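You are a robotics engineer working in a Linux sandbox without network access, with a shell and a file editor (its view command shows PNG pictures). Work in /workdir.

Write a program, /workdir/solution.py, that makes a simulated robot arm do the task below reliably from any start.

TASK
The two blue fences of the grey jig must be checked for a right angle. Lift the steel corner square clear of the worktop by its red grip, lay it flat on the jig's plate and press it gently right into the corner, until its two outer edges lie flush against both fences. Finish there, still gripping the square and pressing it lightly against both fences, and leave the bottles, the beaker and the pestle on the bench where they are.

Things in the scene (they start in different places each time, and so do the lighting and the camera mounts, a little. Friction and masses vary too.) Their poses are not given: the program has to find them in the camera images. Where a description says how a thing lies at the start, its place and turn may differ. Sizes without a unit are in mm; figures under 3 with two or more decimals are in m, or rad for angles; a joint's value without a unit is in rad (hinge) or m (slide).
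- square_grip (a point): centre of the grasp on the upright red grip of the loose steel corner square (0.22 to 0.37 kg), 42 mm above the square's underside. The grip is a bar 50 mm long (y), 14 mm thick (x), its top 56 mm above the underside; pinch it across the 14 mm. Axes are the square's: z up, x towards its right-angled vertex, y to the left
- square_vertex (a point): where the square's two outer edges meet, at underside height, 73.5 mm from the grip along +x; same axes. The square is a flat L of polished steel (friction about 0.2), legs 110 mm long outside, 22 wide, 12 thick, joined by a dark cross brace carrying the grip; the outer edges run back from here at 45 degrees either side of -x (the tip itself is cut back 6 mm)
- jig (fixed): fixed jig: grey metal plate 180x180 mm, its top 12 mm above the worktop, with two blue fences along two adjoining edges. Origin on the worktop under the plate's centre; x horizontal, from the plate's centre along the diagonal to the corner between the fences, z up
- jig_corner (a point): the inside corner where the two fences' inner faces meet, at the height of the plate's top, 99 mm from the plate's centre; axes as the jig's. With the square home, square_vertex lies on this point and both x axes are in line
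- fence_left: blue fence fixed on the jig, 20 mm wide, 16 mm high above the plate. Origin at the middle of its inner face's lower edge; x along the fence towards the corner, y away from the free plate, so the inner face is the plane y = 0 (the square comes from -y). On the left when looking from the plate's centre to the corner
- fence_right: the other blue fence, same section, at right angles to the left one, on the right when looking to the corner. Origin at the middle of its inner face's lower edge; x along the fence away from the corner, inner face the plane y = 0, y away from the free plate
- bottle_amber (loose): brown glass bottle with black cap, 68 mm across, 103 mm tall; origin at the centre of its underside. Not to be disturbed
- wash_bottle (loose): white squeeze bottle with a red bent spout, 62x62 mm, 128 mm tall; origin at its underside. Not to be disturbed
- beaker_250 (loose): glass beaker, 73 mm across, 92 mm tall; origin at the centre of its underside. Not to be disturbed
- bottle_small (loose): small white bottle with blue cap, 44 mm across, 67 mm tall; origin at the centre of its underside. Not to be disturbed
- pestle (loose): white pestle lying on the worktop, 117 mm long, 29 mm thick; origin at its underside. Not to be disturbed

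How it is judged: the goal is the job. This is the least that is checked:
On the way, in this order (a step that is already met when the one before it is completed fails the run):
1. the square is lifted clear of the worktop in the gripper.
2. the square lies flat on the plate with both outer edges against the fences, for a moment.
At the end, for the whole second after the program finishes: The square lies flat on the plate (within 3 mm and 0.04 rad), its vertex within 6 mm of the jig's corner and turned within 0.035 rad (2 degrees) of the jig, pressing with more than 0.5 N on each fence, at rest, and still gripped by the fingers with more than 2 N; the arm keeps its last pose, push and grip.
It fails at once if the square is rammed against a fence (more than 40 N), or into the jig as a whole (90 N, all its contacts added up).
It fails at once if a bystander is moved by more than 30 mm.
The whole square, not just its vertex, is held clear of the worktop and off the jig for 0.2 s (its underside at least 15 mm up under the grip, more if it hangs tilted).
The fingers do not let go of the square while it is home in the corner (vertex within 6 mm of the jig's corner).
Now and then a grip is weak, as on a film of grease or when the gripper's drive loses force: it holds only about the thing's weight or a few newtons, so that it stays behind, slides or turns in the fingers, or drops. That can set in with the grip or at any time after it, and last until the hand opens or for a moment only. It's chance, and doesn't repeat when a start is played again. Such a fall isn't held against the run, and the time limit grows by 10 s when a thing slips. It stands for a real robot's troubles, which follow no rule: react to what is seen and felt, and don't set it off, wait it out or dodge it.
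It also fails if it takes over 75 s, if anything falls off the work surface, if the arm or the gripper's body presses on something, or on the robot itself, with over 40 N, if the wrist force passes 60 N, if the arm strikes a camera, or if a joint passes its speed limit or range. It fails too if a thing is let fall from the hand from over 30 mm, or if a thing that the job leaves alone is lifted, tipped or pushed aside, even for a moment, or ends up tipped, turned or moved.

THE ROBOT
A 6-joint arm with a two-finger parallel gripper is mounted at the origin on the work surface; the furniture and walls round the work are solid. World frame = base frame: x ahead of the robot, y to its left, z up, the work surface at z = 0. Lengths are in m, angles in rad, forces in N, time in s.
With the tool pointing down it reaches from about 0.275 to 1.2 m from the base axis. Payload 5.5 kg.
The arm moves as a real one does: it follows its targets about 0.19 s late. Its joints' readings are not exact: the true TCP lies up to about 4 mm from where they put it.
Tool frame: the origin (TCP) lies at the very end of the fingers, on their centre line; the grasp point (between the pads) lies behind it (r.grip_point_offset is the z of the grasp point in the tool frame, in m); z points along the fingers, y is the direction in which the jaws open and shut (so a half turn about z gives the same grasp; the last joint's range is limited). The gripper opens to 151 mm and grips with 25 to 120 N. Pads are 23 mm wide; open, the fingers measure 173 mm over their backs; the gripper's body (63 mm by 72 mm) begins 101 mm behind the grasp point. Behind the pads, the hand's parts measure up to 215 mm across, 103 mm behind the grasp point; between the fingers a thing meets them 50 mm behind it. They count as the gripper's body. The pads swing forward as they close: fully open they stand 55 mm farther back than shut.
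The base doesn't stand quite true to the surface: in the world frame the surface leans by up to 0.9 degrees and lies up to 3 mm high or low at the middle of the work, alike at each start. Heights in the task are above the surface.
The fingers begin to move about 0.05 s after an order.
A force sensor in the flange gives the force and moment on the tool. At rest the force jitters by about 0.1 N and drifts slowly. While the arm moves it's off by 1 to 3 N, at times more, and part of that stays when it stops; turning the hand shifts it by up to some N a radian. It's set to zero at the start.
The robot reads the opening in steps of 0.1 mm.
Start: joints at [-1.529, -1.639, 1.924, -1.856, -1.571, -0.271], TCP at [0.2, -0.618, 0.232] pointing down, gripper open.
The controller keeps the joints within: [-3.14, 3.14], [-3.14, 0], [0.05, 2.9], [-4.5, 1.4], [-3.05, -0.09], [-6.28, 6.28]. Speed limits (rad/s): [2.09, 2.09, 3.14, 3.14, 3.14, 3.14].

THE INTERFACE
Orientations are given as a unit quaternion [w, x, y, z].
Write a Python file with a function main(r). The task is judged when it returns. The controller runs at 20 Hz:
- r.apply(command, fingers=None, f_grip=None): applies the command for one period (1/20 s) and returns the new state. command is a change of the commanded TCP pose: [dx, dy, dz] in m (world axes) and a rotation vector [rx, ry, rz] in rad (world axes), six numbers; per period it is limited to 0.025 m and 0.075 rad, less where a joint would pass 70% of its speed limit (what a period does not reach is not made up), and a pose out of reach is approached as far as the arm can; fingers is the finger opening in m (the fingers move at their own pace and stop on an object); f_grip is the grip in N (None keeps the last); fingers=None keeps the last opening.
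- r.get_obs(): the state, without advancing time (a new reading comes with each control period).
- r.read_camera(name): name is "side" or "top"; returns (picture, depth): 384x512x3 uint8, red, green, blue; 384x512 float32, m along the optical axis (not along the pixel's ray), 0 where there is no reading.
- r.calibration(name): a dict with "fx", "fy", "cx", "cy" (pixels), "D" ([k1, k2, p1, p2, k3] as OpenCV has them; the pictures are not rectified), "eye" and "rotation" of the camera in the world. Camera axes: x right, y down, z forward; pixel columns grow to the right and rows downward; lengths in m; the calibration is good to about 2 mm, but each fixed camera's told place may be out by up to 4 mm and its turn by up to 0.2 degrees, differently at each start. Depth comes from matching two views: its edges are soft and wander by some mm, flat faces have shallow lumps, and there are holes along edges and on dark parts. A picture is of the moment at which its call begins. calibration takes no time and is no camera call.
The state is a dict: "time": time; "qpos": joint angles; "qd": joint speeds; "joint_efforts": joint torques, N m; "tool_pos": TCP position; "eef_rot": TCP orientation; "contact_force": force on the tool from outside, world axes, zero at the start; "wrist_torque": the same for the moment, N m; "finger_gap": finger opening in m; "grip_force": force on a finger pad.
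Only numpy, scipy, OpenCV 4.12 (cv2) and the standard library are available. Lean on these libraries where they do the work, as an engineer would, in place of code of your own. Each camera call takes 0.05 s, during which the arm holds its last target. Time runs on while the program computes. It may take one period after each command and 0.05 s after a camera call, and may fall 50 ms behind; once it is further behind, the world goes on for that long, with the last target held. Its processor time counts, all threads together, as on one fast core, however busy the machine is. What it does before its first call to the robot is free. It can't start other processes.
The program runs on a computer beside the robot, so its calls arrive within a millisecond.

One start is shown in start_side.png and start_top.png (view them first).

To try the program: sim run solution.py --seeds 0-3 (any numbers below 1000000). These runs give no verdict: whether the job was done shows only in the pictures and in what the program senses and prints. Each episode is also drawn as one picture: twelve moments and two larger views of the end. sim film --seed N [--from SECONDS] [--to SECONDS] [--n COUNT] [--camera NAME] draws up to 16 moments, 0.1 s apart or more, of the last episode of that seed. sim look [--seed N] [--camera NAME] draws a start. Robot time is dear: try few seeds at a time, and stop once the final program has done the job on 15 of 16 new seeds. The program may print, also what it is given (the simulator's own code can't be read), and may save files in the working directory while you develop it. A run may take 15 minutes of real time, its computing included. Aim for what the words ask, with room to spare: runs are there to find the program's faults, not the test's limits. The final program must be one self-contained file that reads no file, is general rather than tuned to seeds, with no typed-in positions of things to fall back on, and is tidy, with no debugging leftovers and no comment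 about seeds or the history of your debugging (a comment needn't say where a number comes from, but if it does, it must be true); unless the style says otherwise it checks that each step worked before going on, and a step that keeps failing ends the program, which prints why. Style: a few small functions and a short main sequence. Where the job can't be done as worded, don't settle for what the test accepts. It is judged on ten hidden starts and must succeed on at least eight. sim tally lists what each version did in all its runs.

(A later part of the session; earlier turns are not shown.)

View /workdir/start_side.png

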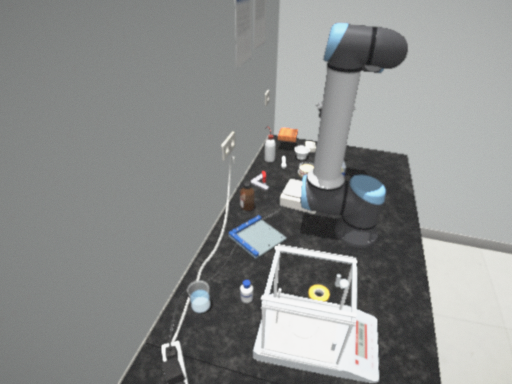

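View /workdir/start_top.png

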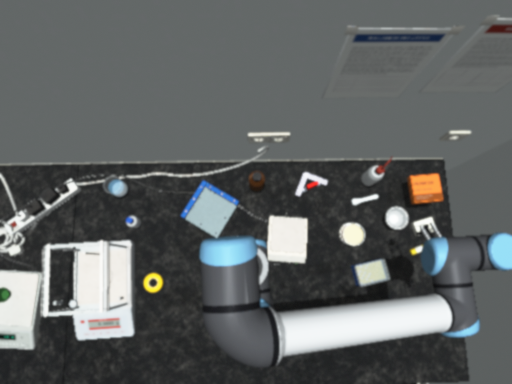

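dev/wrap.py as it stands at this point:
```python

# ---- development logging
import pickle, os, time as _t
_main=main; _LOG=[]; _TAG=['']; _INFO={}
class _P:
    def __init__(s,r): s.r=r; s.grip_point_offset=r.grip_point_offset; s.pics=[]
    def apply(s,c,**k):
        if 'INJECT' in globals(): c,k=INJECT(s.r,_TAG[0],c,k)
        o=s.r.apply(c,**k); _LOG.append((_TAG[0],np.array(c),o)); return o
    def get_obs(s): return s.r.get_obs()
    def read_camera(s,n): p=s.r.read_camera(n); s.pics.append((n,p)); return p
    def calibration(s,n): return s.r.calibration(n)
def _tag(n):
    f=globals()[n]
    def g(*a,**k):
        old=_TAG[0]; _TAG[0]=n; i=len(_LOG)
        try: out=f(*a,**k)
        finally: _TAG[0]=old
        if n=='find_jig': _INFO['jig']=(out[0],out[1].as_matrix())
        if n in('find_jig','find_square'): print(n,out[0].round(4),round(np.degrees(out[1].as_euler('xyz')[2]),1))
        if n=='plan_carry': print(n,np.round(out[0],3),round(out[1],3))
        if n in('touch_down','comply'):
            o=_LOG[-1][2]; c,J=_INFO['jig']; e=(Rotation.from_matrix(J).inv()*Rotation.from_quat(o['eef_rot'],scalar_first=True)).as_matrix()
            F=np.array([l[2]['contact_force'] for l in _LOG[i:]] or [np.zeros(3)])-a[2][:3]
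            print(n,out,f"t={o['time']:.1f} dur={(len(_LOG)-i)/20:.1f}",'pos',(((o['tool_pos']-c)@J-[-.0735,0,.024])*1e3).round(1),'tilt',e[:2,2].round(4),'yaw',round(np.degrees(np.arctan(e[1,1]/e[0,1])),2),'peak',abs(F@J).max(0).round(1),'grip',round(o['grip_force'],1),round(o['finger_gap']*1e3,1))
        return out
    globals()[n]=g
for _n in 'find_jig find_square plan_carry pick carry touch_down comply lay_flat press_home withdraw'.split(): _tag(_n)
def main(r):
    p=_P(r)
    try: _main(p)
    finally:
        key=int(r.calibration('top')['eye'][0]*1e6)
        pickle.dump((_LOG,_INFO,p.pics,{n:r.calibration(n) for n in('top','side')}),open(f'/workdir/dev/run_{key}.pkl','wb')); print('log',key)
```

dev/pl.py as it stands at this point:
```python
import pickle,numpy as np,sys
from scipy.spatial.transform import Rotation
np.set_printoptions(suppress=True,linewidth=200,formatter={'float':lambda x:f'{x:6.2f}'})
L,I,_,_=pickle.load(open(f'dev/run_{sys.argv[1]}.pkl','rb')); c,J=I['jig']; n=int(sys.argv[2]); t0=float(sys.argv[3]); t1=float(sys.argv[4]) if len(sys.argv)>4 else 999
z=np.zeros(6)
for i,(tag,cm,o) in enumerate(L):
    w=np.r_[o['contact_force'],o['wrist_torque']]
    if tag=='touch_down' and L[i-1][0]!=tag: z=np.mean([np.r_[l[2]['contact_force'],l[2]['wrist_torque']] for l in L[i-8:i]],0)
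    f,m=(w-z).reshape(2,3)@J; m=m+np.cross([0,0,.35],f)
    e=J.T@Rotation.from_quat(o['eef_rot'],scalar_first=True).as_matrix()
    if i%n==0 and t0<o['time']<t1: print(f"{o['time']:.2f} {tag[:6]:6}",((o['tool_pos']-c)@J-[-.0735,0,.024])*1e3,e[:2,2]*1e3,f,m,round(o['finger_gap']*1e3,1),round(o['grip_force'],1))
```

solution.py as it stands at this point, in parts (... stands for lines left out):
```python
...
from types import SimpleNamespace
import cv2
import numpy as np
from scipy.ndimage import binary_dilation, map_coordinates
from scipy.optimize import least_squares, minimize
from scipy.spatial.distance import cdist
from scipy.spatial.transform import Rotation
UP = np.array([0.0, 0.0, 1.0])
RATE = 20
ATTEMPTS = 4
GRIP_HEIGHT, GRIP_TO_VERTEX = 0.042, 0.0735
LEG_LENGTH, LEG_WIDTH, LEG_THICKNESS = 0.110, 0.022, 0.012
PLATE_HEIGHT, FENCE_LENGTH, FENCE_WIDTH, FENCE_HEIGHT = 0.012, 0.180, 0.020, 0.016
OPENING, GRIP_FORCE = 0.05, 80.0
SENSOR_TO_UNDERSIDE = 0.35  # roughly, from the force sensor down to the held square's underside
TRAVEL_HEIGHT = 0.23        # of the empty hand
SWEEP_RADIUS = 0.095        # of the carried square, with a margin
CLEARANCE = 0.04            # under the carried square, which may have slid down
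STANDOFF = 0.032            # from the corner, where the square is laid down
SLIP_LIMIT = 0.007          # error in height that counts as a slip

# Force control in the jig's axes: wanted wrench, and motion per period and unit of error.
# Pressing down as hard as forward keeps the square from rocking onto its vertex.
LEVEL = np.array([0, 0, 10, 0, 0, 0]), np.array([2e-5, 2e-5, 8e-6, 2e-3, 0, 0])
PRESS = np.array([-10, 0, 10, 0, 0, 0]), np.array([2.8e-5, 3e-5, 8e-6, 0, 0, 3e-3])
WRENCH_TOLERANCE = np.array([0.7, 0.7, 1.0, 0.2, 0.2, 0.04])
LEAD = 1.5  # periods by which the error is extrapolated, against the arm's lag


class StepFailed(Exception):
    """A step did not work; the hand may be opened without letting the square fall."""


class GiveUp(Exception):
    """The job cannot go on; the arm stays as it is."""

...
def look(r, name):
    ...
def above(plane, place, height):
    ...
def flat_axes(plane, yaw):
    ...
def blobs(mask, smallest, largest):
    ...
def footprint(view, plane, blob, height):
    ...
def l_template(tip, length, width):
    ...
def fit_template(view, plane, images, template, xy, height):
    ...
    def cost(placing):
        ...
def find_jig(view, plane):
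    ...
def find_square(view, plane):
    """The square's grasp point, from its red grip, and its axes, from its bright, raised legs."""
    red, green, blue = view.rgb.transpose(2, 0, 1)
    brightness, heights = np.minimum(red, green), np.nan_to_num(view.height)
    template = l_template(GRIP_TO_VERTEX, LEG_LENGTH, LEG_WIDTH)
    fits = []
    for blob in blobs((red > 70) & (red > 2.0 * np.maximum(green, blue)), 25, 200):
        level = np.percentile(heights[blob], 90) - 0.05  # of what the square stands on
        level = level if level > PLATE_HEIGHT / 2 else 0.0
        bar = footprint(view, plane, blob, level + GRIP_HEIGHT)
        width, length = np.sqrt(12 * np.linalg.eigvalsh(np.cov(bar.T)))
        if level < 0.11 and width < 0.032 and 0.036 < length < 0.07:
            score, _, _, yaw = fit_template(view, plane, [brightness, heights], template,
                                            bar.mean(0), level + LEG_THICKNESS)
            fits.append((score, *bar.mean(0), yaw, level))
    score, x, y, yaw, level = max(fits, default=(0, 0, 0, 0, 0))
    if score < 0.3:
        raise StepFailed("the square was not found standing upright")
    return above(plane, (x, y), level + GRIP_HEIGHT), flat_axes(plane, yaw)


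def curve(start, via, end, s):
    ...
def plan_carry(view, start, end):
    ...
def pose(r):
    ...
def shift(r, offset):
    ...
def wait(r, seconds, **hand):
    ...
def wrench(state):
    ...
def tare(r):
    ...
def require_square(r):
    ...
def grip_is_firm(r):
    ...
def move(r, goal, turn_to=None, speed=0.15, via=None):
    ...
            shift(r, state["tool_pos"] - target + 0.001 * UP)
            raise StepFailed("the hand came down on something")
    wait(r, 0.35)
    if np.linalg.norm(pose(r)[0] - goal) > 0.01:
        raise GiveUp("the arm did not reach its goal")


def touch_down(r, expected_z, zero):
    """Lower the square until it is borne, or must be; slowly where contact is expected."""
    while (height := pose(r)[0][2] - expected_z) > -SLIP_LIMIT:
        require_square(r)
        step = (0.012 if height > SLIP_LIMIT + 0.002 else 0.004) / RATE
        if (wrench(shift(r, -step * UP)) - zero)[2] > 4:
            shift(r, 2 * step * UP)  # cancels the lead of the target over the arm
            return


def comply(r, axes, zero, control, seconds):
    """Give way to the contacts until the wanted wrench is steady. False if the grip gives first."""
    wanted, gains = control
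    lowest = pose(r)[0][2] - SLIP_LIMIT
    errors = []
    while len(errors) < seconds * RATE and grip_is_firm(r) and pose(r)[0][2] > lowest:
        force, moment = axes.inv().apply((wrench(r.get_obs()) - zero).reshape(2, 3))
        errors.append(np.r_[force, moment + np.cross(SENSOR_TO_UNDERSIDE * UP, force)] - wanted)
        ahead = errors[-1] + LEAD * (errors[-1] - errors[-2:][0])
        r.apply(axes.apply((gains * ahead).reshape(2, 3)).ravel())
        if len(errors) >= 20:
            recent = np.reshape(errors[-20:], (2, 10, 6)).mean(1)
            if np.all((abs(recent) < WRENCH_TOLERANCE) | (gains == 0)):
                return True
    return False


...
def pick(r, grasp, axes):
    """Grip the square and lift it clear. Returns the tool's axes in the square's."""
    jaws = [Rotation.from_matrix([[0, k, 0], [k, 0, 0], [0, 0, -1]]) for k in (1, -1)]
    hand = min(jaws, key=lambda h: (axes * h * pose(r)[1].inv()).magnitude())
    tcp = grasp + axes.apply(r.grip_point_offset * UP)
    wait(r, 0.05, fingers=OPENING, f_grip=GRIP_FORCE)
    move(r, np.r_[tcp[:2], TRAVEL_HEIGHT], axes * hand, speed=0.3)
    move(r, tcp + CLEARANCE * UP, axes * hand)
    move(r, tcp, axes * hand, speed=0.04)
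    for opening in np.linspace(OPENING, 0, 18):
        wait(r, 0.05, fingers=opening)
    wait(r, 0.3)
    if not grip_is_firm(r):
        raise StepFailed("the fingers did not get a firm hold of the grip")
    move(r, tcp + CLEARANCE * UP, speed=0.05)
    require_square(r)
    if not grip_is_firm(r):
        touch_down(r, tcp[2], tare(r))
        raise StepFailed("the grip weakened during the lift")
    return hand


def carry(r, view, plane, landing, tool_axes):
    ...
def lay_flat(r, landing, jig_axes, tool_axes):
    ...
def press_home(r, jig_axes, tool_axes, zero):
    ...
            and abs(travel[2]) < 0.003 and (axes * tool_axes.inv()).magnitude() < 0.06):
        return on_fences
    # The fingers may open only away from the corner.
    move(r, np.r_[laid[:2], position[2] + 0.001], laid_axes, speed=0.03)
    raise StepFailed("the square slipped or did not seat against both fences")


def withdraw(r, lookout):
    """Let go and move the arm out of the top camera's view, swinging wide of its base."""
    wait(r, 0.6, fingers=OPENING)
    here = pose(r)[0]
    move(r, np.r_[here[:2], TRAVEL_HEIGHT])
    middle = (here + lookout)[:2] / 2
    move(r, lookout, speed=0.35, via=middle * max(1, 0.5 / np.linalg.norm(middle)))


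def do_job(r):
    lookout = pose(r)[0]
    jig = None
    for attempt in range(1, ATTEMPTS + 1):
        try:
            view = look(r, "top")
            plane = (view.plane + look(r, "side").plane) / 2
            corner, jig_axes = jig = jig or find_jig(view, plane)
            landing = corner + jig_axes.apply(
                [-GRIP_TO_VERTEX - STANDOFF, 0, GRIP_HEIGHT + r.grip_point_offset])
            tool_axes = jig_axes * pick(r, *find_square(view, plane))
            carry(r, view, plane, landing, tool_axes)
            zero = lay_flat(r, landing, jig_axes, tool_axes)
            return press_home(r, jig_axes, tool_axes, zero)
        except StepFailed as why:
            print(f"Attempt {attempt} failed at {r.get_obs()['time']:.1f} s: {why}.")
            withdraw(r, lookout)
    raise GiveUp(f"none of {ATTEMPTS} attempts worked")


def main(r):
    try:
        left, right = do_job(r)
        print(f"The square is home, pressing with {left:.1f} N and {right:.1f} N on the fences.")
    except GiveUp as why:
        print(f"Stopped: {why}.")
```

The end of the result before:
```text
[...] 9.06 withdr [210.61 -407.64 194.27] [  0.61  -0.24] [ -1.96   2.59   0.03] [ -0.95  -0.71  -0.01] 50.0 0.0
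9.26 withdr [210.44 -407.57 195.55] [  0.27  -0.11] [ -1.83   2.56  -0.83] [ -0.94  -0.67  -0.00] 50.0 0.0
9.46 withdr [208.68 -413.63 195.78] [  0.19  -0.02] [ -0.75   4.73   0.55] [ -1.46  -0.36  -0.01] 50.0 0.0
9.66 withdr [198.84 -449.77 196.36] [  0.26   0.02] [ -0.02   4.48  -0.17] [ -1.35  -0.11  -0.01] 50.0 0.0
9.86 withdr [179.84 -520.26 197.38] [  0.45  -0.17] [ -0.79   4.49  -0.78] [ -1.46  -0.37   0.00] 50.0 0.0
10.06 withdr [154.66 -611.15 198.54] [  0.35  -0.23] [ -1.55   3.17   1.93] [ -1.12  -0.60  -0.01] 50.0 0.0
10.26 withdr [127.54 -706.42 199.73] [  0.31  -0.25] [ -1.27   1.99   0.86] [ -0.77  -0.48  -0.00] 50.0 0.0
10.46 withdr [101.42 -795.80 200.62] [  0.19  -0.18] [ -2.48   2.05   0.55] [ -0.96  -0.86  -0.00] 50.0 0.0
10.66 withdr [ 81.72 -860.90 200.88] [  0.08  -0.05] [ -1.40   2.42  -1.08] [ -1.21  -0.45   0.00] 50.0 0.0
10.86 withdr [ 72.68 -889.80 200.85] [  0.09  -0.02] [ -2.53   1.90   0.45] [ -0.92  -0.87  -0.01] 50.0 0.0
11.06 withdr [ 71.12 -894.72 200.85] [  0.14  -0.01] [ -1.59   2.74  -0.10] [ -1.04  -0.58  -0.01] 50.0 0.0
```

```bash
cd /workdir; python3 - <<'E'
s=open('solution.py').read()
def between(a,b,new):
    global s
    i=s.index(a); j=s.index(b,i); s=s[:i]+new+s[j:]
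between("# Force control in","class StepFailed",'''# Force control: the wanted wrench, and the motion per period and unit of error.
# LEVEL is in the jig's axes. PRESS is along the fences' normals; its downward push
# keeps the square from rocking onto its vertex.
LEVEL = np.array([0, 0, 10, 0, 0, 0]), np.array([1e-5, 1e-5, 1.5e-5, 2e-3, 0, 0])
PRESS = np.array([-7.5, -7.5, 9, 0, 0, 0]), np.array([3.5e-5, 3.5e-5, 1.5e-5, 0, 0, 3e-3])
WRENCH_TOLERANCE = np.array([0.6, 0.6, 1.0, 0.2, 0.2, 0.04])
CONTACT_GAIN = 0.3  # share of the gain left to an axis once it has met its force
LEAD = 1.5          # periods by which the error is extrapolated, against the arm's lag


''')
between("def move(","def touch_down",'''def glide(r, goal, goal_axes, speed, via):
    """Run one smooth curve at the given top speed; back off if the hand comes down on something."""
    start, axes = pose(r)
    turn = (goal_axes * axes.inv()).as_rotvec()
    via = (start + goal) / 2 if via is None else np.r_[via[:2], goal[2]]
    length = np.linalg.norm(via - start) + np.linalg.norm(goal - via)
    seconds = max(np.pi / 2 * length / speed, np.linalg.norm(turn) / 0.7, 0.6)
    s = (1 - np.cos(np.linspace(0, np.pi, round(seconds * RATE) + 1))) / 2
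    path = curve(start, via, goal, s)
    free = r.get_obs()["contact_force"][2]
    for target, offset, share in zip(path[1:], np.diff(path, axis=0), np.diff(s)):
        state = r.apply(np.r_[offset, share * turn])
        if goal[2] < start[2] - 0.01 and state["contact_force"][2] - free > 12:
            shift(r, state["tool_pos"] - target + 0.001 * UP)
            raise StepFailed("the hand came down on something")
    wait(r, 0.35)


def move(r, goal, goal_axes=None, speed=0.2, via=None):
    """Move the TCP to a pose, bending towards via, and make up what the speed limits cut off."""
    goal_axes = pose(r)[1] if goal_axes is None else goal_axes
    for bend in (via, None, None):
        glide(r, goal, goal_axes, speed, bend)
        position, axes = pose(r)
        if np.linalg.norm(position - goal) < 0.003 and (axes * goal_axes.inv()).magnitude() < 0.01:
            return
    raise GiveUp("the arm did not reach its goal")


''')
between("def touch_down","def comply",'''def set_down(r, place, tool_axes):
    """Lower the square until it is borne, slowly where that is expected. Returns the sensor's zero."""
    move(r, place + CLEARANCE * UP, tool_axes, speed=0.12)
    zero = tare(r)
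    while (height := pose(r)[0][2] - place[2]) > -SLIP_LIMIT:
        require_square(r)
        step = (0.012 if height > SLIP_LIMIT + 0.002 else 0.004) / RATE
        if (wrench(shift(r, -step * UP)) - zero)[2] > 4:
            shift(r, 2 * step * UP)  # cancels the lead of the target over the arm
            break
    return zero


''')
s=s.replace('''    errors = []
''','''    errors, met = [], np.zeros(6, bool)
''')
s=s.replace('''        ahead = errors[-1] + LEAD * (errors[-1] - errors[-2:][0])
        r.apply(axes.apply((gains * ahead).reshape(2, 3)).ravel())
''','''        met |= errors[-1] * wanted > 0
        ahead = errors[-1] + LEAD * (errors[-1] - errors[-2:][0])
        motion = np.where(met, CONTACT_GAIN, 1) * gains * ahead
        r.apply(axes.apply(motion.reshape(2, 3)).ravel())
''')
between("def pick(","def withdraw",'''def grip(r, grasp, axes):
    """Close the fingers on the square's grip. Returns the tool's axes in the square's."""
    jaws = [Rotation.from_matrix([[0, k, 0], [k, 0, 0], [0, 0, -1]]) for k in (1, -1)]
    hand = min(jaws, key=lambda h: (axes * h * pose(r)[1].inv()).magnitude())
    tcp = grasp + axes.apply(r.grip_point_offset * UP)
    wait(r, 0.05, fingers=OPENING, f_grip=GRIP_FORCE)
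    move(r, np.r_[tcp[:2], TRAVEL_HEIGHT], axes * hand, speed=0.4)
    move(r, tcp + CLEARANCE * UP, axes * hand, speed=0.25)
    move(r, tcp, axes * hand, speed=0.06)
    for opening in np.linspace(OPENING, 0, 18):
        wait(r, 0.05, fingers=opening)
    wait(r, 0.3)
    if not grip_is_firm(r):
        raise StepFailed("the fingers did not get a firm hold of the grip")
    return hand


def carry(r, view, plane, landing, tool_axes):
    """Lift the square, checking the grip on the way up, and take it over its landing place."""
    start, start_axes = pose(r)
    via, obstacle = plan_carry(view, start, landing)
    hang = GRIP_HEIGHT + r.grip_point_offset
    clear = start[2] + CLEARANCE
    high = max(above(plane, landing, obstacle + CLEARANCE + hang)[2], clear)
    for z, speed in ((clear, 0.08), (high, 0.2)):
        move(r, np.r_[start[:2], z], speed=speed)
        require_square(r)
        if not grip_is_firm(r):
            set_down(r, start, start_axes)
            raise StepFailed("the grip weakened during the lift")
    move(r, np.r_[landing[:2], high], tool_axes, speed=0.35, via=via)
    require_square(r)


def lay_flat(r, landing, jig_axes, tool_axes):
    """Set the square down on the plate and level it. Returns the force sensor's zero."""
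    zero = set_down(r, landing, tool_axes)
    level = comply(r, jig_axes, zero, LEVEL, seconds=5)
    position, axes = pose(r)
    tilt = (axes * tool_axes.inv()).magnitude()
    if not level or abs(position[2] - landing[2]) > SLIP_LIMIT or tilt > 0.05:
        raise StepFailed("the grip gave way or the square does not lie flat on the plate")
    return zero


def press_home(r, jig_axes, tool_axes, zero):
    """Slide the square into the corner, free to drift and turn until both edges bear.

    One fence alone cannot stop a push along the diagonal, and the moment about the
    vertical vanishes only when the edges are flush. Returns the push towards each fence.
    """
    normals = jig_axes * Rotation.from_rotvec(-np.pi / 4 * UP)
    laid, laid_axes = pose(r)
    seated = comply(r, normals, zero, PRESS, seconds=22)
    pushes = -normals.inv().apply((tare(r) - zero)[:3])[:2]
    position, axes = pose(r)
    forward, _, rise = jig_axes.inv().apply(position - laid)
    in_place = (abs(forward - STANDOFF) < 0.02 and abs(rise) < 0.003
                and (axes * tool_axes.inv()).magnitude() < 0.06)
    if seated and in_place and pushes.min() > 5 and grip_is_firm(r):
        return pushes
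    # The fingers may open only away from the corner.
    move(r, np.r_[laid[:2], position[2] + 0.001], laid_axes, speed=0.04)
    raise StepFailed("the grip gave way or the square did not seat against both fences")


''')
s=s.replace("speed=0.35, via=middle","speed=0.4, via=middle").replace("jig_axes * pick(","jig_axes * grip(")
s=s.replace("left, right = do_job","right, left = do_job").replace('''pressing with {left:.1f} N and {right:.1f} N on the fences."''','''pushed with {left:.1f} N to the left fence "
              f"and {right:.1f} N to the right one."''')
s=s.replace("except GiveUp as why","except (GiveUp, StepFailed) as why")
open('solution.py','w').write(s)
w=open('dev/wrap.py').read()
w=w.replace("touch_down","set_down").replace(" pick "," grip ").replace("-a[2][:3]","-(a[2] if n=='comply' else out)[:3]").replace("print(n,out,f","print(n,out if n=='comply' else '',f")
open('dev/wrap.py','w').write(w)
E
sed -i "s/tag=='touch_down' and L\[i-1\]\[0\]!=tag/tag=='set_down' and abs(cm[2]+.0006)<1e-9 and not L[i-1][1].any()/" dev/pl.py
cat solution.py dev/wrap.py > dev/t.py; sim run dev/t.py --seeds 2-3;  python3 dev/pl.py 200551 3 23; echo; python3 dev/pl.py 185106 6 22
```

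```text
seed 2: ran (34.48 s, 0.28 s of it while the program computed)
  peaks (forces smoothed over 0.04 s; joint_speed as a share of its limit): {'wrist_N': 14.85, 'joint_speed': 0.57}
  printed:
    find_jig [0.495  0.2398 0.015 ] -18.7
    find_square [ 0.4948 -0.1926  0.0404] 103.1
    plan_carry [0.259 0.   ] 0.082
    set_down  t=19.1 dur=6.4 pos [-31.8   0.4  -0.4] tilt [0.0004 0.0004] yaw -0.05 peak [1.6 1.3 5.5] grip 81.4 10.5
    comply True t=21.7 dur=2.6 pos [-31.7   0.2  -0.6] tilt [ 0.0015 -0.0111] yaw -0.05 peak [ 2.   2.  10.4] grip 82.2 10.5
    comply True t=32.8 dur=11.1 pos [-4.6 -9.  -0.5] tilt [-0.001  -0.0116] yaw 0.41 peak [11.2  2.6 15.4] grip 82.1 10.5
    The square is home, pushed with 7.4 N to the left fence and 7.6 N to the right one.
    log 185106
seed 3: ran (29.27 s, 0.38 s of it while the program computed)
  peaks (forces smoothed over 0.04 s; joint_speed as a share of its limit): {'wrist_N': 19.52, 'joint_speed': 0.33}
  printed:
    find_jig [0.4558 0.2288 0.0142] 4.1
    find_square [ 0.4247 -0.3683  0.0416] 25.3
    plan_carry [ 0.476 -0.063] 0.084
    set_down  t=17.5 dur=5.8 pos [-31.7   0.2   2.3] tilt [ 0.0007 -0.    ] yaw -0.01 peak [ 2.   1.  10.1] grip 82.6 10.2
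    comply True t=19.4 dur=1.9 pos [-31.6   0.1   2.3] tilt [ 0.0013 -0.0034] yaw -0.01 peak [ 2.1  1.4 11.2] grip 82.3 10.2
    comply True t=27.6 dur=8.2 pos [-2.1  0.3  2.5] tilt [-0.0011 -0.0033] yaw 0.01 peak [11.9  2.6 19.8] grip 82.5 10.2
    The square is home, pushed with 7.3 N to the left fence and 7.2 N to the right one.
    log 200551
seed 2 drawn, picture: /workdir/pics/film_15_2.png
seed 3 drawn, picture: /workdir/pics/film_15_3.png
2 run
23.07 comply [-10.82  -0.19   2.36] [  0.98  -3.29] [ -1.45   0.14   8.78] [ -0.07   0.32  -0.00] 10.2 82.4
23.23 comply [ -9.87  -0.19   2.36] [  0.98  -3.29] [ -1.39   0.31   9.08] [ -0.13   0.34   0.01] 10.2 82.4
23.38 comply [ -8.93  -0.19   2.36] [  0.99  -3.29] [ -1.36  -0.54   9.00] [  0.14   0.36   0.01] 10.2 82.4
23.52 comply [ -7.97  -0.20   2.36] [  0.99  -3.28] [ -1.81   0.25   8.47] [ -0.08   0.20   0.00] 10.2 82.4
23.68 comply [ -7.02  -0.22   2.36] [  1.00  -3.29] [ -2.06   0.14   8.99] [ -0.08   0.13  -0.00] 10.2 82.4
23.82 comply [ -6.10  -0.21   2.36] [  1.01  -3.29] [ -2.23   0.13   9.49] [ -0.08   0.09  -0.01] 10.2 82.4
23.98 comply [ -5.21  -0.20   2.36] [  1.01  -3.29] [ -2.51   0.00   9.42] [ -0.04  -0.02   0.00] 10.2 82.4
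24.12 comply [ -4.36  -0.18   2.36] [  1.00  -3.30] [ -2.09   0.27   9.06] [ -0.13   0.11  -0.01] 10.2 82.4
24.27 comply [ -3.47  -0.17   2.36] [  0.99  -3.30] [ -2.55   0.40   9.02] [ -0.18  -0.05  -0.01] 10.2 82.4
24.43 comply [ -2.67  -0.13   2.36] [  0.86  -3.26] [ -6.00   0.77  13.44] [ -0.13   0.06   0.04] 10.2 83.1
24.57 comply [ -2.26   0.13   2.35] [  0.26  -2.89] [-11.91   2.64  19.81] [ -0.01   0.30   0.03] 10.2 84.2
24.73 comply [ -2.22   0.25   2.37] [  0.09  -2.91] [ -9.93   2.16  15.68] [  0.00   0.26   0.00] 10.2 83.6
24.88 comply [ -2.21   0.29   2.39] [ -0.03  -3.12] [ -9.45   0.73  14.25] [ -0.06   0.27   0.02] 10.2 83.3
25.02 comply [ -2.18   0.32   2.40] [ -0.28  -3.38] [-10.57  -0.70  15.09] [ -0.08   0.36   0.01] 10.2 83.4
25.18 comply [ -2.19   0.31   2.41] [ -0.35  -3.39] [ -9.22  -0.38  12.18] [ -0.11   0.23   0.01] 10.2 83.0
25.32 comply [ -2.19   0.30   2.42] [ -0.40  -3.37] [ -8.58  -0.14  11.16] [ -0.14   0.23  -0.00] 10.2 82.8
25.48 comply [ -2.17   0.28   2.42] [ -0.49  -3.38] [ -9.00  -0.46  11.47] [ -0.05   0.27   0.01] 10.2 82.8
25.62 comply [ -2.16   0.27   2.43] [ -0.57  -3.38] [ -9.35  -0.45  11.32] [ -0.05   0.21  -0.00] 10.2 82.8
25.77 comply [ -2.15   0.26   2.43] [ -0.63  -3.39] [ -9.20  -0.31  10.96] [ -0.10   0.25   0.01] 10.2 82.7
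25.93 comply [ -2.14   0.26   2.44] [ -0.70  -3.37] [ -9.31  -0.24  10.82] [ -0.07   0.27   0.00] 10.2 82.7
26.07 comply [ -2.14   0.25   2.44] [ -0.76  -3.36] [ -9.71  -0.24  10.69] [ -0.05   0.22   0.00] 10.2 82.7
26.23 comply [ -2.13   0.25   2.44] [ -0.81  -3.35] [ -9.57  -0.14  10.45] [ -0.04   0.29  -0.00] 10.2 82.7
26.38 comply [ -2.13   0.25   2.45] [ -0.86  -3.34] [ -9.69  -0.08  10.50] [ -0.06   0.29  -0.01] 10.2 82.7
26.52 comply [ -2.13   0.25   2.45] [ -0.91  -3.34] [ -9.96   0.01  10.16] [ -0.08   0.22  -0.01] 10.2 82.6
26.68 comply [ -2.13   0.25   2.45] [ -0.95  -3.34] [ -9.88   0.04   9.94] [ -0.07   0.25   0.00] 10.2 82.6
26.82 comply [ -2.12   0.25   2.45] [ -0.99  -3.34] [-10.01  -0.10   9.97] [ -0.02   0.25  -0.00] 10.2 82.6
26.98 comply [ -2.12   0.25   2.45] [ -1.02  -3.34] [-10.08  -0.06  10.19] [ -0.02   0.26   0.00] 10.2 82.6
27.12 comply [ -2.12   0.25   2.46] [ -1.04  -3.34] [-10.14   0.02  10.03] [ -0.07   0.25  -0.00] 10.2 82.6
27.27 comply [ -2.12   0.25   2.46] [ -1.07  -3.34] [-10.21  -0.05   9.87] [ -0.03   0.24  -0.00] 10.2 82.6
27.43 comply [ -2.11   0.25   2.46] [ -1.10  -3.34] [-10.10  -0.15   9.76] [  0.00   0.30   0.01] 10.2 82.5
27.57 comply [ -2.11   0.25   2.46] [ -1.12  -3.33] [-10.29  -0.03   9.48] [ -0.02   0.25  -0.00] 10.2 82.5
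27.73 press_ [ -2.11   0.25   2.46] [ -1.14  -3.33] [-10.20  -0.08   9.51] [  0.00   0.27   0.01] 10.2 82.5
27.88 press_ [ -2.11   0.25   2.46] [ -1.14  -3.33] [-10.20  -0.23   9.36] [  0.06   0.29  -0.01] 10.2 82.5

22.23 comply [-29.88   0.12  -0.57] [  1.02 -10.93] [ -3.20   0.16  11.52] [  0.04   0.05   0.00] 10.5 82.5
22.53 comply [-28.37   0.10  -0.56] [  0.94 -11.02] [ -3.03  -0.54  10.11] [  0.30   0.00   0.00] 10.5 82.3
22.83 comply [-26.81  -0.02  -0.56] [  0.88 -11.06] [ -3.64  -0.18   9.80] [  0.18  -0.25   0.01] 10.5 82.2
23.13 comply [-25.30  -0.08  -0.56] [  0.85 -11.11] [ -3.49  -0.37  10.21] [  0.22  -0.22   0.01] 10.5 82.2
23.43 comply [-23.78  -0.11  -0.55] [  0.82 -11.14] [ -3.29  -0.21   9.40] [  0.14  -0.19   0.01] 10.5 82.1
23.73 comply [-22.25  -0.15  -0.55] [  0.79 -11.15] [ -3.07  -0.03   9.19] [  0.12  -0.14  -0.01] 10.5 82.1
24.03 comply [-20.70  -0.19  -0.55] [  0.78 -11.17] [ -3.16   0.25   8.94] [  0.01  -0.19   0.00] 10.5 82.0
24.33 comply [-19.12  -0.19  -0.55] [  0.77 -11.20] [ -2.80  -0.21   9.18] [  0.13  -0.05  -0.01] 10.5 82.0
24.63 comply [-17.47  -0.20  -0.56] [  0.76 -11.19] [ -2.72  -0.23   8.84] [  0.17  -0.04   0.01] 10.5 82.0
24.93 comply [-15.81  -0.26  -0.56] [  0.77 -11.18] [ -2.81  -0.26   8.87] [  0.20  -0.06   0.01] 10.5 82.0
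25.23 comply [-14.18  -0.31  -0.56] [  0.78 -11.18] [ -2.65   0.05   8.52] [  0.05   0.00   0.01] 10.5 82.0
25.53 comply [-13.15  -0.49  -0.56] [  0.26 -11.23] [ -8.11  -1.40  13.84] [  0.16  -0.04   0.27] 10.5 83.1
25.83 comply [-12.71  -0.91  -0.55] [  0.22 -11.28] [ -7.01  -0.78  11.41] [  0.10   0.05   0.07] 10.5 82.5
26.13 comply [-12.28  -1.32  -0.54] [  0.04 -11.37] [ -7.48  -0.98  11.78] [  0.02   0.17   0.02] 10.5 82.5
26.43 comply [-11.83  -1.76  -0.53] [ -0.07 -11.47] [ -7.65  -1.57  10.84] [  0.17   0.07   0.01] 10.5 82.4
26.73 comply [-11.35  -2.23  -0.52] [ -0.14 -11.53] [ -7.68  -2.31  10.33] [  0.40   0.06   0.01] 10.5 82.3
27.03 comply [-10.81  -2.77  -0.51] [ -0.17 -11.58] [ -7.77  -2.05   9.91] [  0.29  -0.06  -0.01] 10.5 82.3
27.33 comply [-10.30  -3.28  -0.51] [ -0.24 -11.62] [ -8.16  -2.09  10.03] [  0.24  -0.08   0.00] 10.5 82.2
27.63 comply [ -9.82  -3.76  -0.50] [ -0.27 -11.65] [ -7.77  -2.14   9.57] [  0.26   0.00  -0.01] 10.5 82.2
27.93 comply [ -9.33  -4.24  -0.50] [ -0.34 -11.68] [ -8.35  -1.73   9.83] [  0.04  -0.05   0.00] 10.5 82.2
28.23 comply [ -8.89  -4.68  -0.50] [ -0.39 -11.71] [ -8.20  -1.59  10.21] [ -0.05   0.10   0.01] 10.5 82.2
28.53 comply [ -8.47  -5.10  -0.50] [ -0.44 -11.75] [ -7.90  -1.77   9.72] [ -0.02   0.18  -0.01] 10.5 82.2
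28.83 comply [ -8.01  -5.55  -0.49] [ -0.50 -11.78] [ -7.96  -1.88  10.51] [ -0.04   0.32  -0.00] 10.5 82.2
29.13 comply [ -7.54  -6.02  -0.49] [ -0.55 -11.83] [ -8.09  -2.18   9.83] [  0.03   0.23   0.00] 10.5 82.2
29.43 comply [ -7.06  -6.51  -0.48] [ -0.56 -11.85] [ -8.44  -2.11   9.35] [  0.02   0.01   0.00] 10.5 82.1
29.73 comply [ -6.58  -6.99  -0.48] [ -0.56 -11.86] [ -8.35  -2.11   9.09] [  0.05  -0.02  -0.02] 10.5 82.1
30.03 comply [ -6.12  -7.45  -0.48] [ -0.56 -11.86] [ -8.45  -2.47   8.94] [  0.18  -0.06   0.03] 10.5 82.1
30.33 comply [ -5.64  -7.93  -0.48] [ -0.56 -11.85] [ -8.57  -2.31   9.42] [  0.11  -0.03   0.03] 10.5 82.0
30.63 comply [ -5.20  -8.38  -0.48] [ -0.57 -11.86] [ -8.75  -2.28   8.87] [  0.10  -0.14  -0.03] 10.5 82.0
30.93 comply [ -4.76  -8.82  -0.48] [ -0.57 -11.86] [ -8.34  -2.32   9.13] [  0.10   0.05  -0.03] 10.5 82.0
31.23 comply [ -4.52  -9.05  -0.49] [ -0.93 -11.43] [-11.19   0.72  10.24] [  0.05   0.17  -0.01] 10.5 82.3
31.53 comply [ -4.53  -9.03  -0.48] [ -0.98 -11.38] [-10.86   0.79   9.71] [  0.13   0.17  -0.02] 10.5 82.2
31.83 comply [ -4.57  -8.99  -0.48] [ -1.01 -11.42] [-10.92   0.72   9.58] [  0.09   0.19   0.02] 10.5 82.2
32.13 comply [ -4.58  -8.98  -0.47] [ -1.00 -11.49] [-10.68   0.34   9.29] [  0.09   0.16  -0.01] 10.5 82.2
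32.43 comply [ -4.58  -8.98  -0.47] [ -1.00 -11.54] [-10.85   0.18   9.24] [  0.05   0.07  -0.01] 10.5 82.2
32.73 comply [ -4.58  -8.98  -0.48] [ -1.00 -11.55] [-10.54   0.09   9.06] [  0.09   0.13   0.00] 10.5 82.1
33.03 press_ [ -4.58  -8.98  -0.47] [ -1.00 -11.55] [-10.65   0.21   9.07] [  0.03   0.12  -0.00] 10.5 82.1
```

```bash
cd /workdir; python3 - <<'E'
s=open('solution.py').read()
def between(a,b,new):
    global s
    i=s.index(a); j=s.index(b,i); s=s[:i]+new+s[j:]
between("# Force control:","WRENCH_TOL",'''# Force control: the wanted wrench, and the motion per period and unit of error.
# LEVEL is in the jig's axes. SEAT and HOLD are along the fences' normals; their
# downward push keeps the square from rocking onto its vertex.
LEVEL = np.array([0, 0, 10, 0, 0, 0]), np.array([1e-5, 1e-5, 1.5e-5, 2e-3, 0, 0])
SEAT = np.array([-9, -9, 9, 0, 0, 0]), np.array([3e-5, 3e-5, 1.5e-5, 0, 0, 3e-3])
HOLD = np.array([-6, -6, 7, 0, 0, 0]), SEAT[1]
''')
s=s.replace("seated = comply(r, normals, zero, PRESS, seconds=22)","seated = comply(r, normals, zero, SEAT, 20) and comply(r, normals, zero, HOLD, 5)").replace("pushes.min() > 5","pushes.min() > 4")
s=s.replace("if len(errors) >= 20:","if len(errors) >= 20 and met[wanted != 0].all():")
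s=s.replace("met |= errors[-1] * wanted > 0","met |= errors[-1] * np.sign(wanted) > 0")
open('solution.py','w').write(s)
E
cat > dev/injA.py <<'E'
_S={}
def INJECT(r,tag,c,k):   # let the square fall about 20 mm onto the plate
    o=r.get_obs()
    if tag=='set_down' and o['tool_pos'][2]<_INFO['jig'][0][2]+.024+.02 and 'a' not in _S:
        _S['a']=1; k=dict(fingers=.03); print('inject',o['time'])
    return c,k
E
cat > dev/injB.py <<'E'
_S={'n':0}
def INJECT(r,tag,c,k):   # weak grip once home
    o=r.get_obs(); cc,J=_INFO['jig']
    if tag=='comply' and ((o['tool_pos']-cc)@J)[0]>-.0735-.008: _S['n']+=1
    if _S['n']==50: _S['n']+=1; k=dict(f_grip=25); print('inject',o['time'])
    return c,k
E
cat > dev/injC.py <<'E'
_S={'n':0}
def INJECT(r,tag,c,k):   # drop in mid-carry
    o=r.get_obs()
    if tag=='carry' and o['tool_pos'][1]>0.03 or _S['n']:
        _S['n']+=1
        if _S['n']==1: k=dict(fingers=.03); print('inject',o['time'],o['tool_pos'])
        if _S['n']==6: k=dict(fingers=0)
    return c,k
E
for x in A:6 B:7 C:8; do cat solution.py dev/wrap.py dev/inj${x%:*}.py > dev/t${x%:*}.py; sim run dev/t${x%:*}.py --seeds ${x#*:}; done
```

```text
seed 6: ran (72.67 s, 1.22 s of it while the program computed)
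  peaks (forces smoothed over 0.04 s; joint_speed as a share of its limit): {'wrist_N': 26.03, 'joint_speed': 0.55}
  printed:
    find_jig [0.5122 0.1829 0.0128] -5.5
    find_square [ 0.4863 -0.2631  0.0397] 125.5
    plan_carry [ 0.333 -0.055] 0.089
    inject 16.6583
    set_down  t=20.6 dur=7.7 pos [-31.7   0.1  -4.9] tilt [0.0007 0.0001] yaw -0.04 peak [0.9 1.4 4.2] grip 0.0 30.0
    comply False t=20.6 dur=0.0 pos [-31.7   0.1  -4.9] tilt [0.0007 0.0001] yaw -0.04 peak [ 6.5 10.7  2.6] grip 0.0 30.0
    Attempt 1 failed at 20.6 s: the grip gave way or the square does not lie flat on the plate.
    find_square [0.4096 0.1954 0.0578] -6.5
    Attempt 2 failed at 35.1 s: the fingers did not get a firm hold of the grip.
    find_square [0.4096 0.1956 0.0562] -6.5
    plan_carry [0.409 0.194] 0.065
    set_down  t=58.3 dur=5.8 pos [-31.7   0.    1.1] tilt [0.0007 0.0001] yaw 0.01 peak [2.3 0.9 8.5] grip 82.1 10.5
    comply True t=60.7 dur=2.4 pos [-31.5  -0.    1.1] tilt [ 0.0019 -0.0035] yaw 0.01 peak [ 2.5  0.8 10.3] grip 82.4 10.5
    comply True t=69.3 dur=8.6 pos [-3.3 -0.7  1.2] tilt [-0.0012 -0.0036] yaw -0.08 peak [15.4  4.3 23.9] grip 82.4 10.5
    comply True t=70.9 dur=1.6 pos [-3.4 -0.7  1.2] tilt [-0.0008 -0.0036] yaw -0.08 peak [12.3  0.6  9.4] grip 81.8 10.5
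    The square is home, pushed with 6.4 N to the left fence and 6.3 N to the right one.
    log 184820
seed 6 drawn, picture: /workdir/pics/film_16_6.png
1 run
seed 7: ran (33.67 s, 0.28 s of it while the program computed)
  peaks (forces smoothed over 0.04 s; joint_speed as a share of its limit): {'wrist_N': 23.71, 'joint_speed': 0.34}
  printed:
    find_jig [0.4521 0.2984 0.0151] -12.3
    find_square [ 0.4873 -0.2519  0.0402] -160.2
    plan_carry [0.304 0.007] 0.086
    set_down  t=19.4 dur=6.2 pos [-31.8   0.3   0.5] tilt [0.0005 0.0003] yaw 0.03 peak [1.  1.1 7.9] grip 81.9 10.5
    comply True t=21.4 dur=2.0 pos [-31.5   0.3   0.4] tilt [ 0.0013 -0.0042] yaw 0.03 peak [ 1.2  1.3 10.2] grip 82.3 10.5
    inject 28.525
    comply True t=30.3 dur=8.8 pos [-3.3 -5.2  0.5] tilt [-0.0017 -0.0049] yaw -0.07 peak [13.6  3.6 22.7] grip 82.2 10.5
    comply True t=32.0 dur=1.7 pos [-3.3 -5.2  0.5] tilt [-0.0013 -0.005 ] yaw -0.08 peak [12.5  1.   9.3] grip 81.6 10.5
    The square is home, pushed with 6.3 N to the left fence and 6.2 N to the right one.
    log 202167
seed 7 drawn, picture: /workdir/pics/film_17_7.png
1 run
seed 8: ran (51.53 s, 0.72 s of it while the program computed)
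  peaks (forces smoothed over 0.04 s; joint_speed as a share of its limit): {'wrist_N': 16.65, 'joint_speed': 0.51}
  printed:
    find_jig [0.5617 0.397  0.0195] 13.4
    find_square [ 0.4297 -0.3359  0.0456] -80.4
    plan_carry [0.267 0.025] 0.086
    inject 11.2917 [0.35878457 0.03362592 0.15911349]
    Attempt 1 failed at 13.2 s: the square is not between the fingers.
    find_square [0.3581 0.1328 0.0493] -7.0
    plan_carry [0.397 0.258] 0.053
    set_down  t=36.7 dur=5.8 pos [-31.2   0.5   1. ] tilt [0.0009 0.0001] yaw 0.05 peak [2.1 1.1 9.5] grip 82.7 9.7
    comply True t=38.9 dur=2.2 pos [-31.1   0.5   1. ] tilt [ 0.0017 -0.0007] yaw 0.04 peak [ 2.   0.7 10.2] grip 82.6 9.7
    comply True t=48.1 dur=9.2 pos [ 0.7 -2.2  1.2] tilt [-0.0014 -0.0009] yaw 0.44 peak [13.5  3.5 16. ] grip 82.8 9.6
    comply True t=49.8 dur=1.7 pos [ 0.6 -2.1  1.2] tilt [-0.001 -0.001] yaw 0.44 peak [12.3  0.6  9.5] grip 82.3 9.6
    The square is home, pushed with 6.3 N to the left fence and 6.4 N to the right one.
    log 174996
seed 8 drawn, picture: /workdir/pics/film_18_8.png
1 run
```

View /workdir/pics/film_18_8.png

```bash
cd /workdir; cat > dev/tl.py <<'E'
import sys,pickle,time,glob; sys.path.insert(0,'.')
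import solution as S
from solution import *
class F:
    def __init__(s,p,c): s.p=list(p); s.c=c
    def read_camera(s,n): m,p=s.p.pop(0); assert m==n; return p
    def calibration(s,n): return s.c[n]
def scenes():
    for f in sorted(glob.glob('dev/g*.pkl')):
        d=pickle.load(open(f,'rb')); yield f,F([(n,p) for n in('top','side') for p in d[n][:3]],{n:d[n+'_cal'] for n in('top','side')})
    for f in sorted(glob.glob('dev/run*.pkl')):
        _,_,p,c=pickle.load(open(f,'rb'))
        for i in range(0,len(p),6): yield f+str(i//6),F(p[i:i+6],c)
ft=S.fit_template; last=[]
def g(*a): o=ft(*a); last.append(o[0]); return o
S.fit_template=g
if __name__=='__main__':
  for f,r in scenes():
    v=look(r,'top'); s=look(r,'side'); pl=(v.plane+s.plane)/2; last.clear()
    find_jig(v,pl); js=max(last); last.clear()
    p,A=find_square(v,pl); red,gr,bl=v.rgb.transpose(2,0,1)
    d=np.linalg.norm(v.cloud[...,:2]-p[:2],axis=2); blob=(d<.04)&(red>70)&(red>2*np.maximum(gr,bl))
    loc=A.inv().apply((v.cloud-p).reshape(-1,3)).reshape(384,512,3); a=(.0735-loc[...,0]-abs(loc[...,1]))/2**.5
    legs=(a>.004)&(a<.018)&(loc[...,0]>-.015); 
    bar=footprint(v,pl,blob,.042)
    print(f[4:],f'plane {above(pl,[.45,0],0)[2]*1e3:.1f} grip90 {np.nanpercentile(v.height[blob],90)*1e3-50:.1f} legs {np.nanmedian(v.height[legs])*1e3-12:.1f} disc {np.nanmedian(v.height[d<.06])*1e3:.1f} level {(p[2]-above(pl,p,.042)[2])*1e3:.1f}',blob.sum(),(np.sqrt(12*np.linalg.eigvalsh(np.cov(bar.T)))*1e3).round(),np.round(last,2),round(js,2))
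E
python3 dev/tl.py
```

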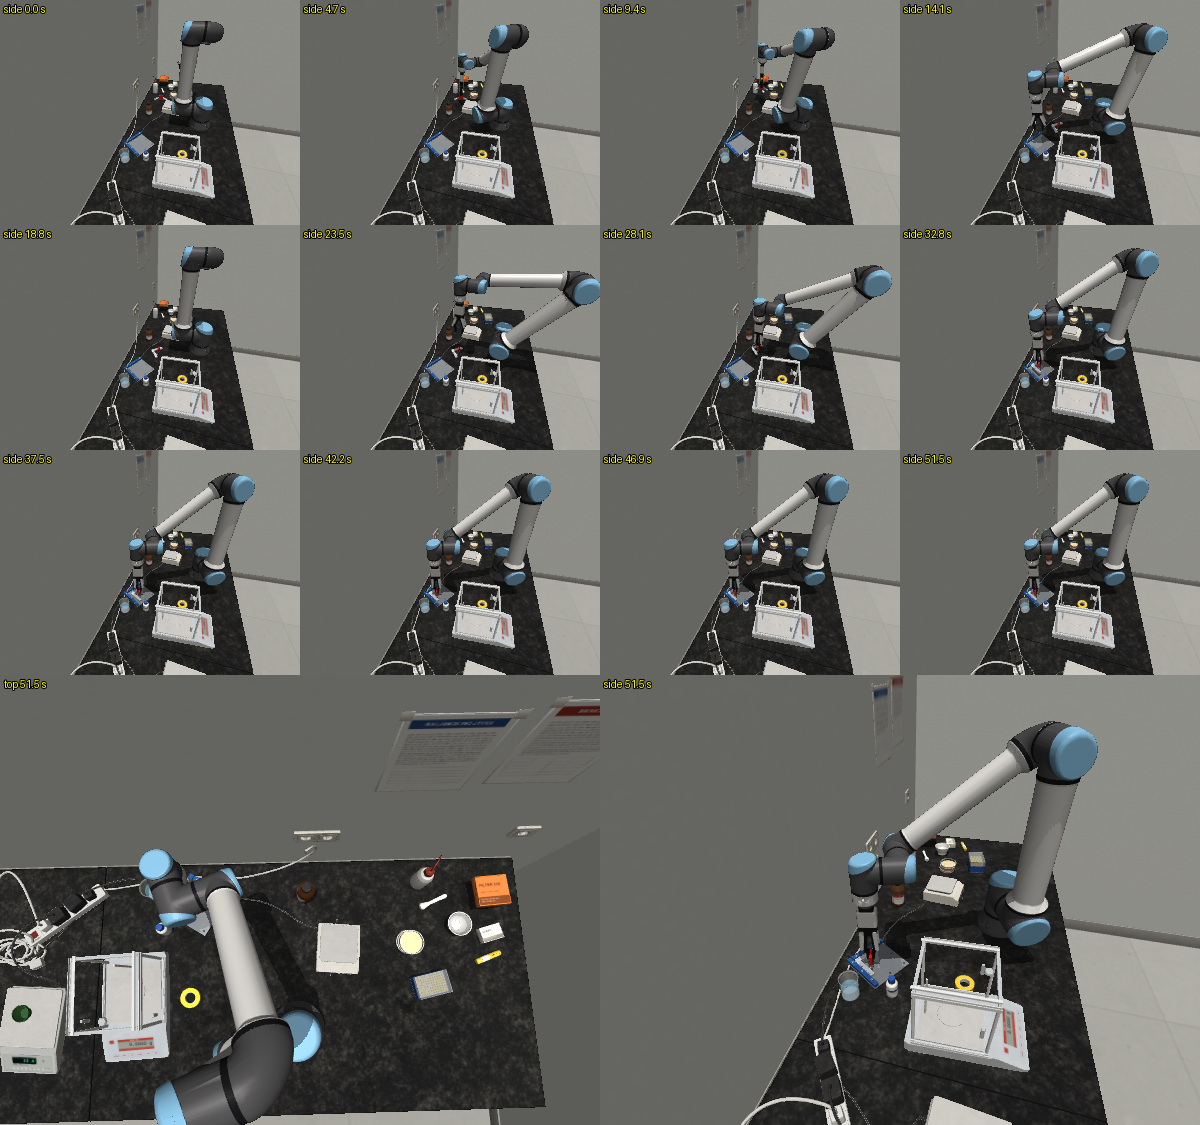

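```text
g0.pkl plane 1.7 grip90 -2.7 legs -0.3 disc 6.1 level 0.0 71 [24. 52.] [0.85] 0.93
g1.pkl plane 0.7 grip90 -1.4 legs -0.5 disc 5.8 level 0.0 69 [24. 52.] [0.85] 0.91
g2.pkl plane 1.2 grip90 -0.5 legs -1.5 disc 6.0 level 0.0 60 [22. 47.] [0.73] 0.92
g3.pkl plane 1.1 grip90 -0.2 legs -1.9 disc 5.7 level 0.0 64 [22. 50.] [0.76] 0.92
g4.pkl plane -4.1 grip90 -2.3 legs -2.1 disc 6.0 level 0.0 61 [26. 44.] [0.66] 0.88
g5.pkl plane -2.0 grip90 -0.3 legs -3.1 disc 6.1 level 0.0 63 [22. 50.] [0.68] 0.92
run_174996.pkl0 plane 5.7 grip90 -0.6 legs -1.0 disc 6.4 level 0.0 62 [24. 45.] [0.66] 0.91
run_174996.pkl1 plane 5.6 grip90 1.7 legs -2.0 disc 8.4 level 0.0 61 [23. 45.] [0.76] 0.91
run_184820.pkl0 plane -0.2 grip90 -0.3 legs -1.0 disc 7.7 level 0.0 66 [24. 50.] [0.81] 0.9
run_184820.pkl1 plane -0.3 grip90 14.6 legs 10.9 disc 18.8 level 14.6 32 [12. 47.] [0.64] 0.9
run_184820.pkl2 plane -0.4 grip90 13.0 legs 10.4 disc 18.9 level 13.0 33 [13. 46.] [0.65] 0.9
run_185106.pkl0 plane 0.7 grip90 -1.4 legs -0.5 disc 5.8 level 0.0 69 [24. 52.] [0.85] 0.91
run_200374.pkl0 plane 0.9 grip90 -0.2 legs -1.9 disc 5.7 level 0.0 64 [22. 50.] [0.76] 0.92
run_200551.pkl0 plane 1.1 grip90 -0.5 legs -1.5 disc 6.0 level 0.0 60 [22. 47.] [0.73] 0.92
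run_202134.pkl0 plane -2.2 grip90 -0.3 legs -3.1 disc 6.1 level 0.0 63 [22. 50.] [0.68] 0.92
run_202167.pkl0 plane 0.6 grip90 2.3 legs -1.2 disc 5.9 level 0.0 69 [24. 53.] [0.77] 0.92
```

```bash
cd /workdir; python3 - <<'E'
s=open('solution.py').read()
def between(a,b,new):
    global s
    i=s.index(a); j=s.index(b,i); s=s[:i]+new+s[j:]
s=s.replace('''    for blob in blobs((red > 70) & (red > 2.0 * np.maximum(green, blue)), 25, 200):
''','''    is_red = (red > 80) & (red > 1.6 * np.maximum(green, blue)) & (green - blue < 0.15 * red)
    for blob in blobs(is_red, 15, 200):
''').replace("width < 0.032","width < 0.034").replace("heights[blob], 90) - 0.05 ","heights[blob], 90) - 0.05 ")
between("    for opening in np.linspace","def carry",'''    for _ in range(2):
        for opening in np.linspace(OPENING, 0, 18):
            wait(r, 0.05, fingers=opening)
        wait(r, 0.3)
        if grip_is_firm(r):
            return hand
        print(f"No firm hold at {r.get_obs()['time']:.1f} s: opening the fingers.")
        wait(r, 0.4, fingers=OPENING)
    raise StepFailed("the fingers did not get a firm hold of the grip")


''')
between("    seated = comply","def withdraw",'''    if comply(r, normals, zero, SEAT, seconds=20) and comply(r, normals, zero, HOLD, seconds=5):
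        pushes = -normals.inv().apply((tare(r) - zero)[:3])[:2]
        position, axes = pose(r)
        forward, _, rise = jig_axes.inv().apply(position - laid)
        in_place = (abs(forward - STANDOFF) < 0.02 and abs(rise) < 0.003
                    and (axes * tool_axes.inv()).magnitude() < 0.06)
        if in_place and pushes.min() > 4 and grip_is_firm(r):
            return pushes
    # The fingers may open only away from the corner.
    move(r, np.r_[laid[:2], pose(r)[0][2] + 0.001], laid_axes, speed=0.04)
    raise StepFailed("the grip gave way or the square did not seat against both fences")


''')
s=s.replace("lowest = pose(r)[0][2] - SLIP_LIMIT","lowest = pose(r)[0][2] - 0.004  # below this the fingers are sliding down the grip")
open('solution.py','w').write(s)
E
sed -i 's/(red>70)&(red>2\*np.maximum(gr,bl))/(red>80)\&(red>1.6*np.maximum(gr,bl))\&(gr-bl<.15*red)/' dev/tl.py; python3 dev/tl.py
cat > dev/injB.py <<'E'
_S={'n':0}
def INJECT(r,tag,c,k):   # report a weak grip once home, until the hand opens
    o=r.get_obs(); cc,J=_INFO['jig']
    if tag=='comply' and ((o['tool_pos']-cc)@J)[0]>-.0735-.008: _S['n']+=1
    if _S['n']==50: _S['n']+=1; _S['weak']=1; print('inject',o['time'])
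    if k.get('fingers',0)>.03 and _S.get('weak'): _S['weak']=0; print('opens at',((o['tool_pos']-cc)@J)[0]+.0735)
    return c,k
_P.get_obs=lambda s: dict(s.r.get_obs(),grip_force=12.) if _S.get('weak') else s.r.get_obs()
E
cat solution.py dev/wrap.py dev/injB.py > dev/tB.py; sim run dev/tB.py --seeds 9
```

```text
g0.pkl plane 1.7 grip90 -3.0 legs -0.4 disc 6.3 level 0.0 87 [29. 53.] [0.85] 0.93
g1.pkl plane 0.7 grip90 -1.5 legs -0.4 disc 5.8 level 0.0 73 [25. 54.] [0.85] 0.91
g2.pkl plane 1.2 grip90 -0.6 legs -1.5 disc 6.0 level 0.0 69 [23. 52.] [0.73] 0.92
g3.pkl plane 1.1 grip90 -0.4 legs -2.0 disc 6.0 level 0.0 73 [24. 52.] [0.76] 0.92
g4.pkl plane -4.1 grip90 -2.5 legs -2.1 disc 6.0 level 0.0 69 [28. 46.] [0.66] 0.88
g5.pkl plane -2.0 grip90 -1.1 legs -3.0 disc 6.0 level 0.0 73 [24. 53.] [0.68] 0.92
run_174996.pkl0 plane 5.7 grip90 -0.7 legs -1.0 disc 6.4 level 0.0 73 [28. 47.] [0.66] 0.91
run_174996.pkl1 plane 5.6 grip90 1.0 legs -1.9 disc 8.4 level 0.0 69 [24. 49.] [0.76] 0.91
run_184820.pkl0 plane -0.2 grip90 -0.7 legs -1.0 disc 7.8 level 0.0 77 [27. 52.] [0.81] 0.9
run_184820.pkl1 plane -0.3 grip90 14.3 legs 10.9 disc 19.1 level 14.3 43 [16. 48.] [0.64] 0.9
run_184820.pkl2 plane -0.4 grip90 12.5 legs 10.4 disc 19.1 level 12.5 44 [17. 48.] [0.65] 0.9
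run_185106.pkl0 plane 0.7 grip90 -1.5 legs -0.4 disc 5.8 level 0.0 73 [25. 54.] [0.85] 0.91
run_200374.pkl0 plane 0.9 grip90 -0.4 legs -2.0 disc 6.0 level 0.0 73 [24. 52.] [0.76] 0.92
run_200551.pkl0 plane 1.1 grip90 -0.6 legs -1.5 disc 6.0 level 0.0 69 [23. 52.] [0.73] 0.92
run_202134.pkl0 plane -2.2 grip90 -1.1 legs -3.0 disc 6.0 level 0.0 73 [24. 53.] [0.68] 0.92
run_202167.pkl0 plane 0.6 grip90 1.7 legs -1.1 disc 6.0 level 0.0 82 [27. 54.] [0.77] 0.92
seed 9: ran (30.98 s, 0.53 s of it while the program computed)
  peaks (forces smoothed over 0.04 s; joint_speed as a share of its limit): {'wrist_N': 23.45, 'joint_speed': 0.42}
  printed:
    find_jig [0.4504 0.3105 0.011 ] 12.6
    find_square [ 0.4555 -0.1549  0.0365] 24.0
    plan_carry [0.335 0.05 ] 0.086
    set_down  t=18.5 dur=6.5 pos [-31.7   0.3  -0.4] tilt [0.0005 0.    ] yaw -0.01 peak [1.7 1.1 9. ] grip 81.5 11.1
    comply True t=20.4 dur=1.9 pos [-31.4   0.1  -0.4] tilt [ 0.0014 -0.0052] yaw -0.01 peak [ 1.4  1.5 10.2] grip 81.7 11.1
    comply True t=27.7 dur=7.3 pos [-9.1 -1.4 -0.2] tilt [-0.0016 -0.0055] yaw 0.32 peak [14.5  2.9 22.7] grip 81.7 11.1
    comply True t=29.3 dur=1.6 pos [-9.2 -1.4 -0.2] tilt [-0.0012 -0.0056] yaw 0.33 peak [12.5  0.4  9.5] grip 81.1 11.1
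    The square is home, pushed with 6.3 N to the left fence and 6.3 N to the right one.
    log 172464
seed 9 drawn, picture: /workdir/pics/film_19_9.png
1 run
```

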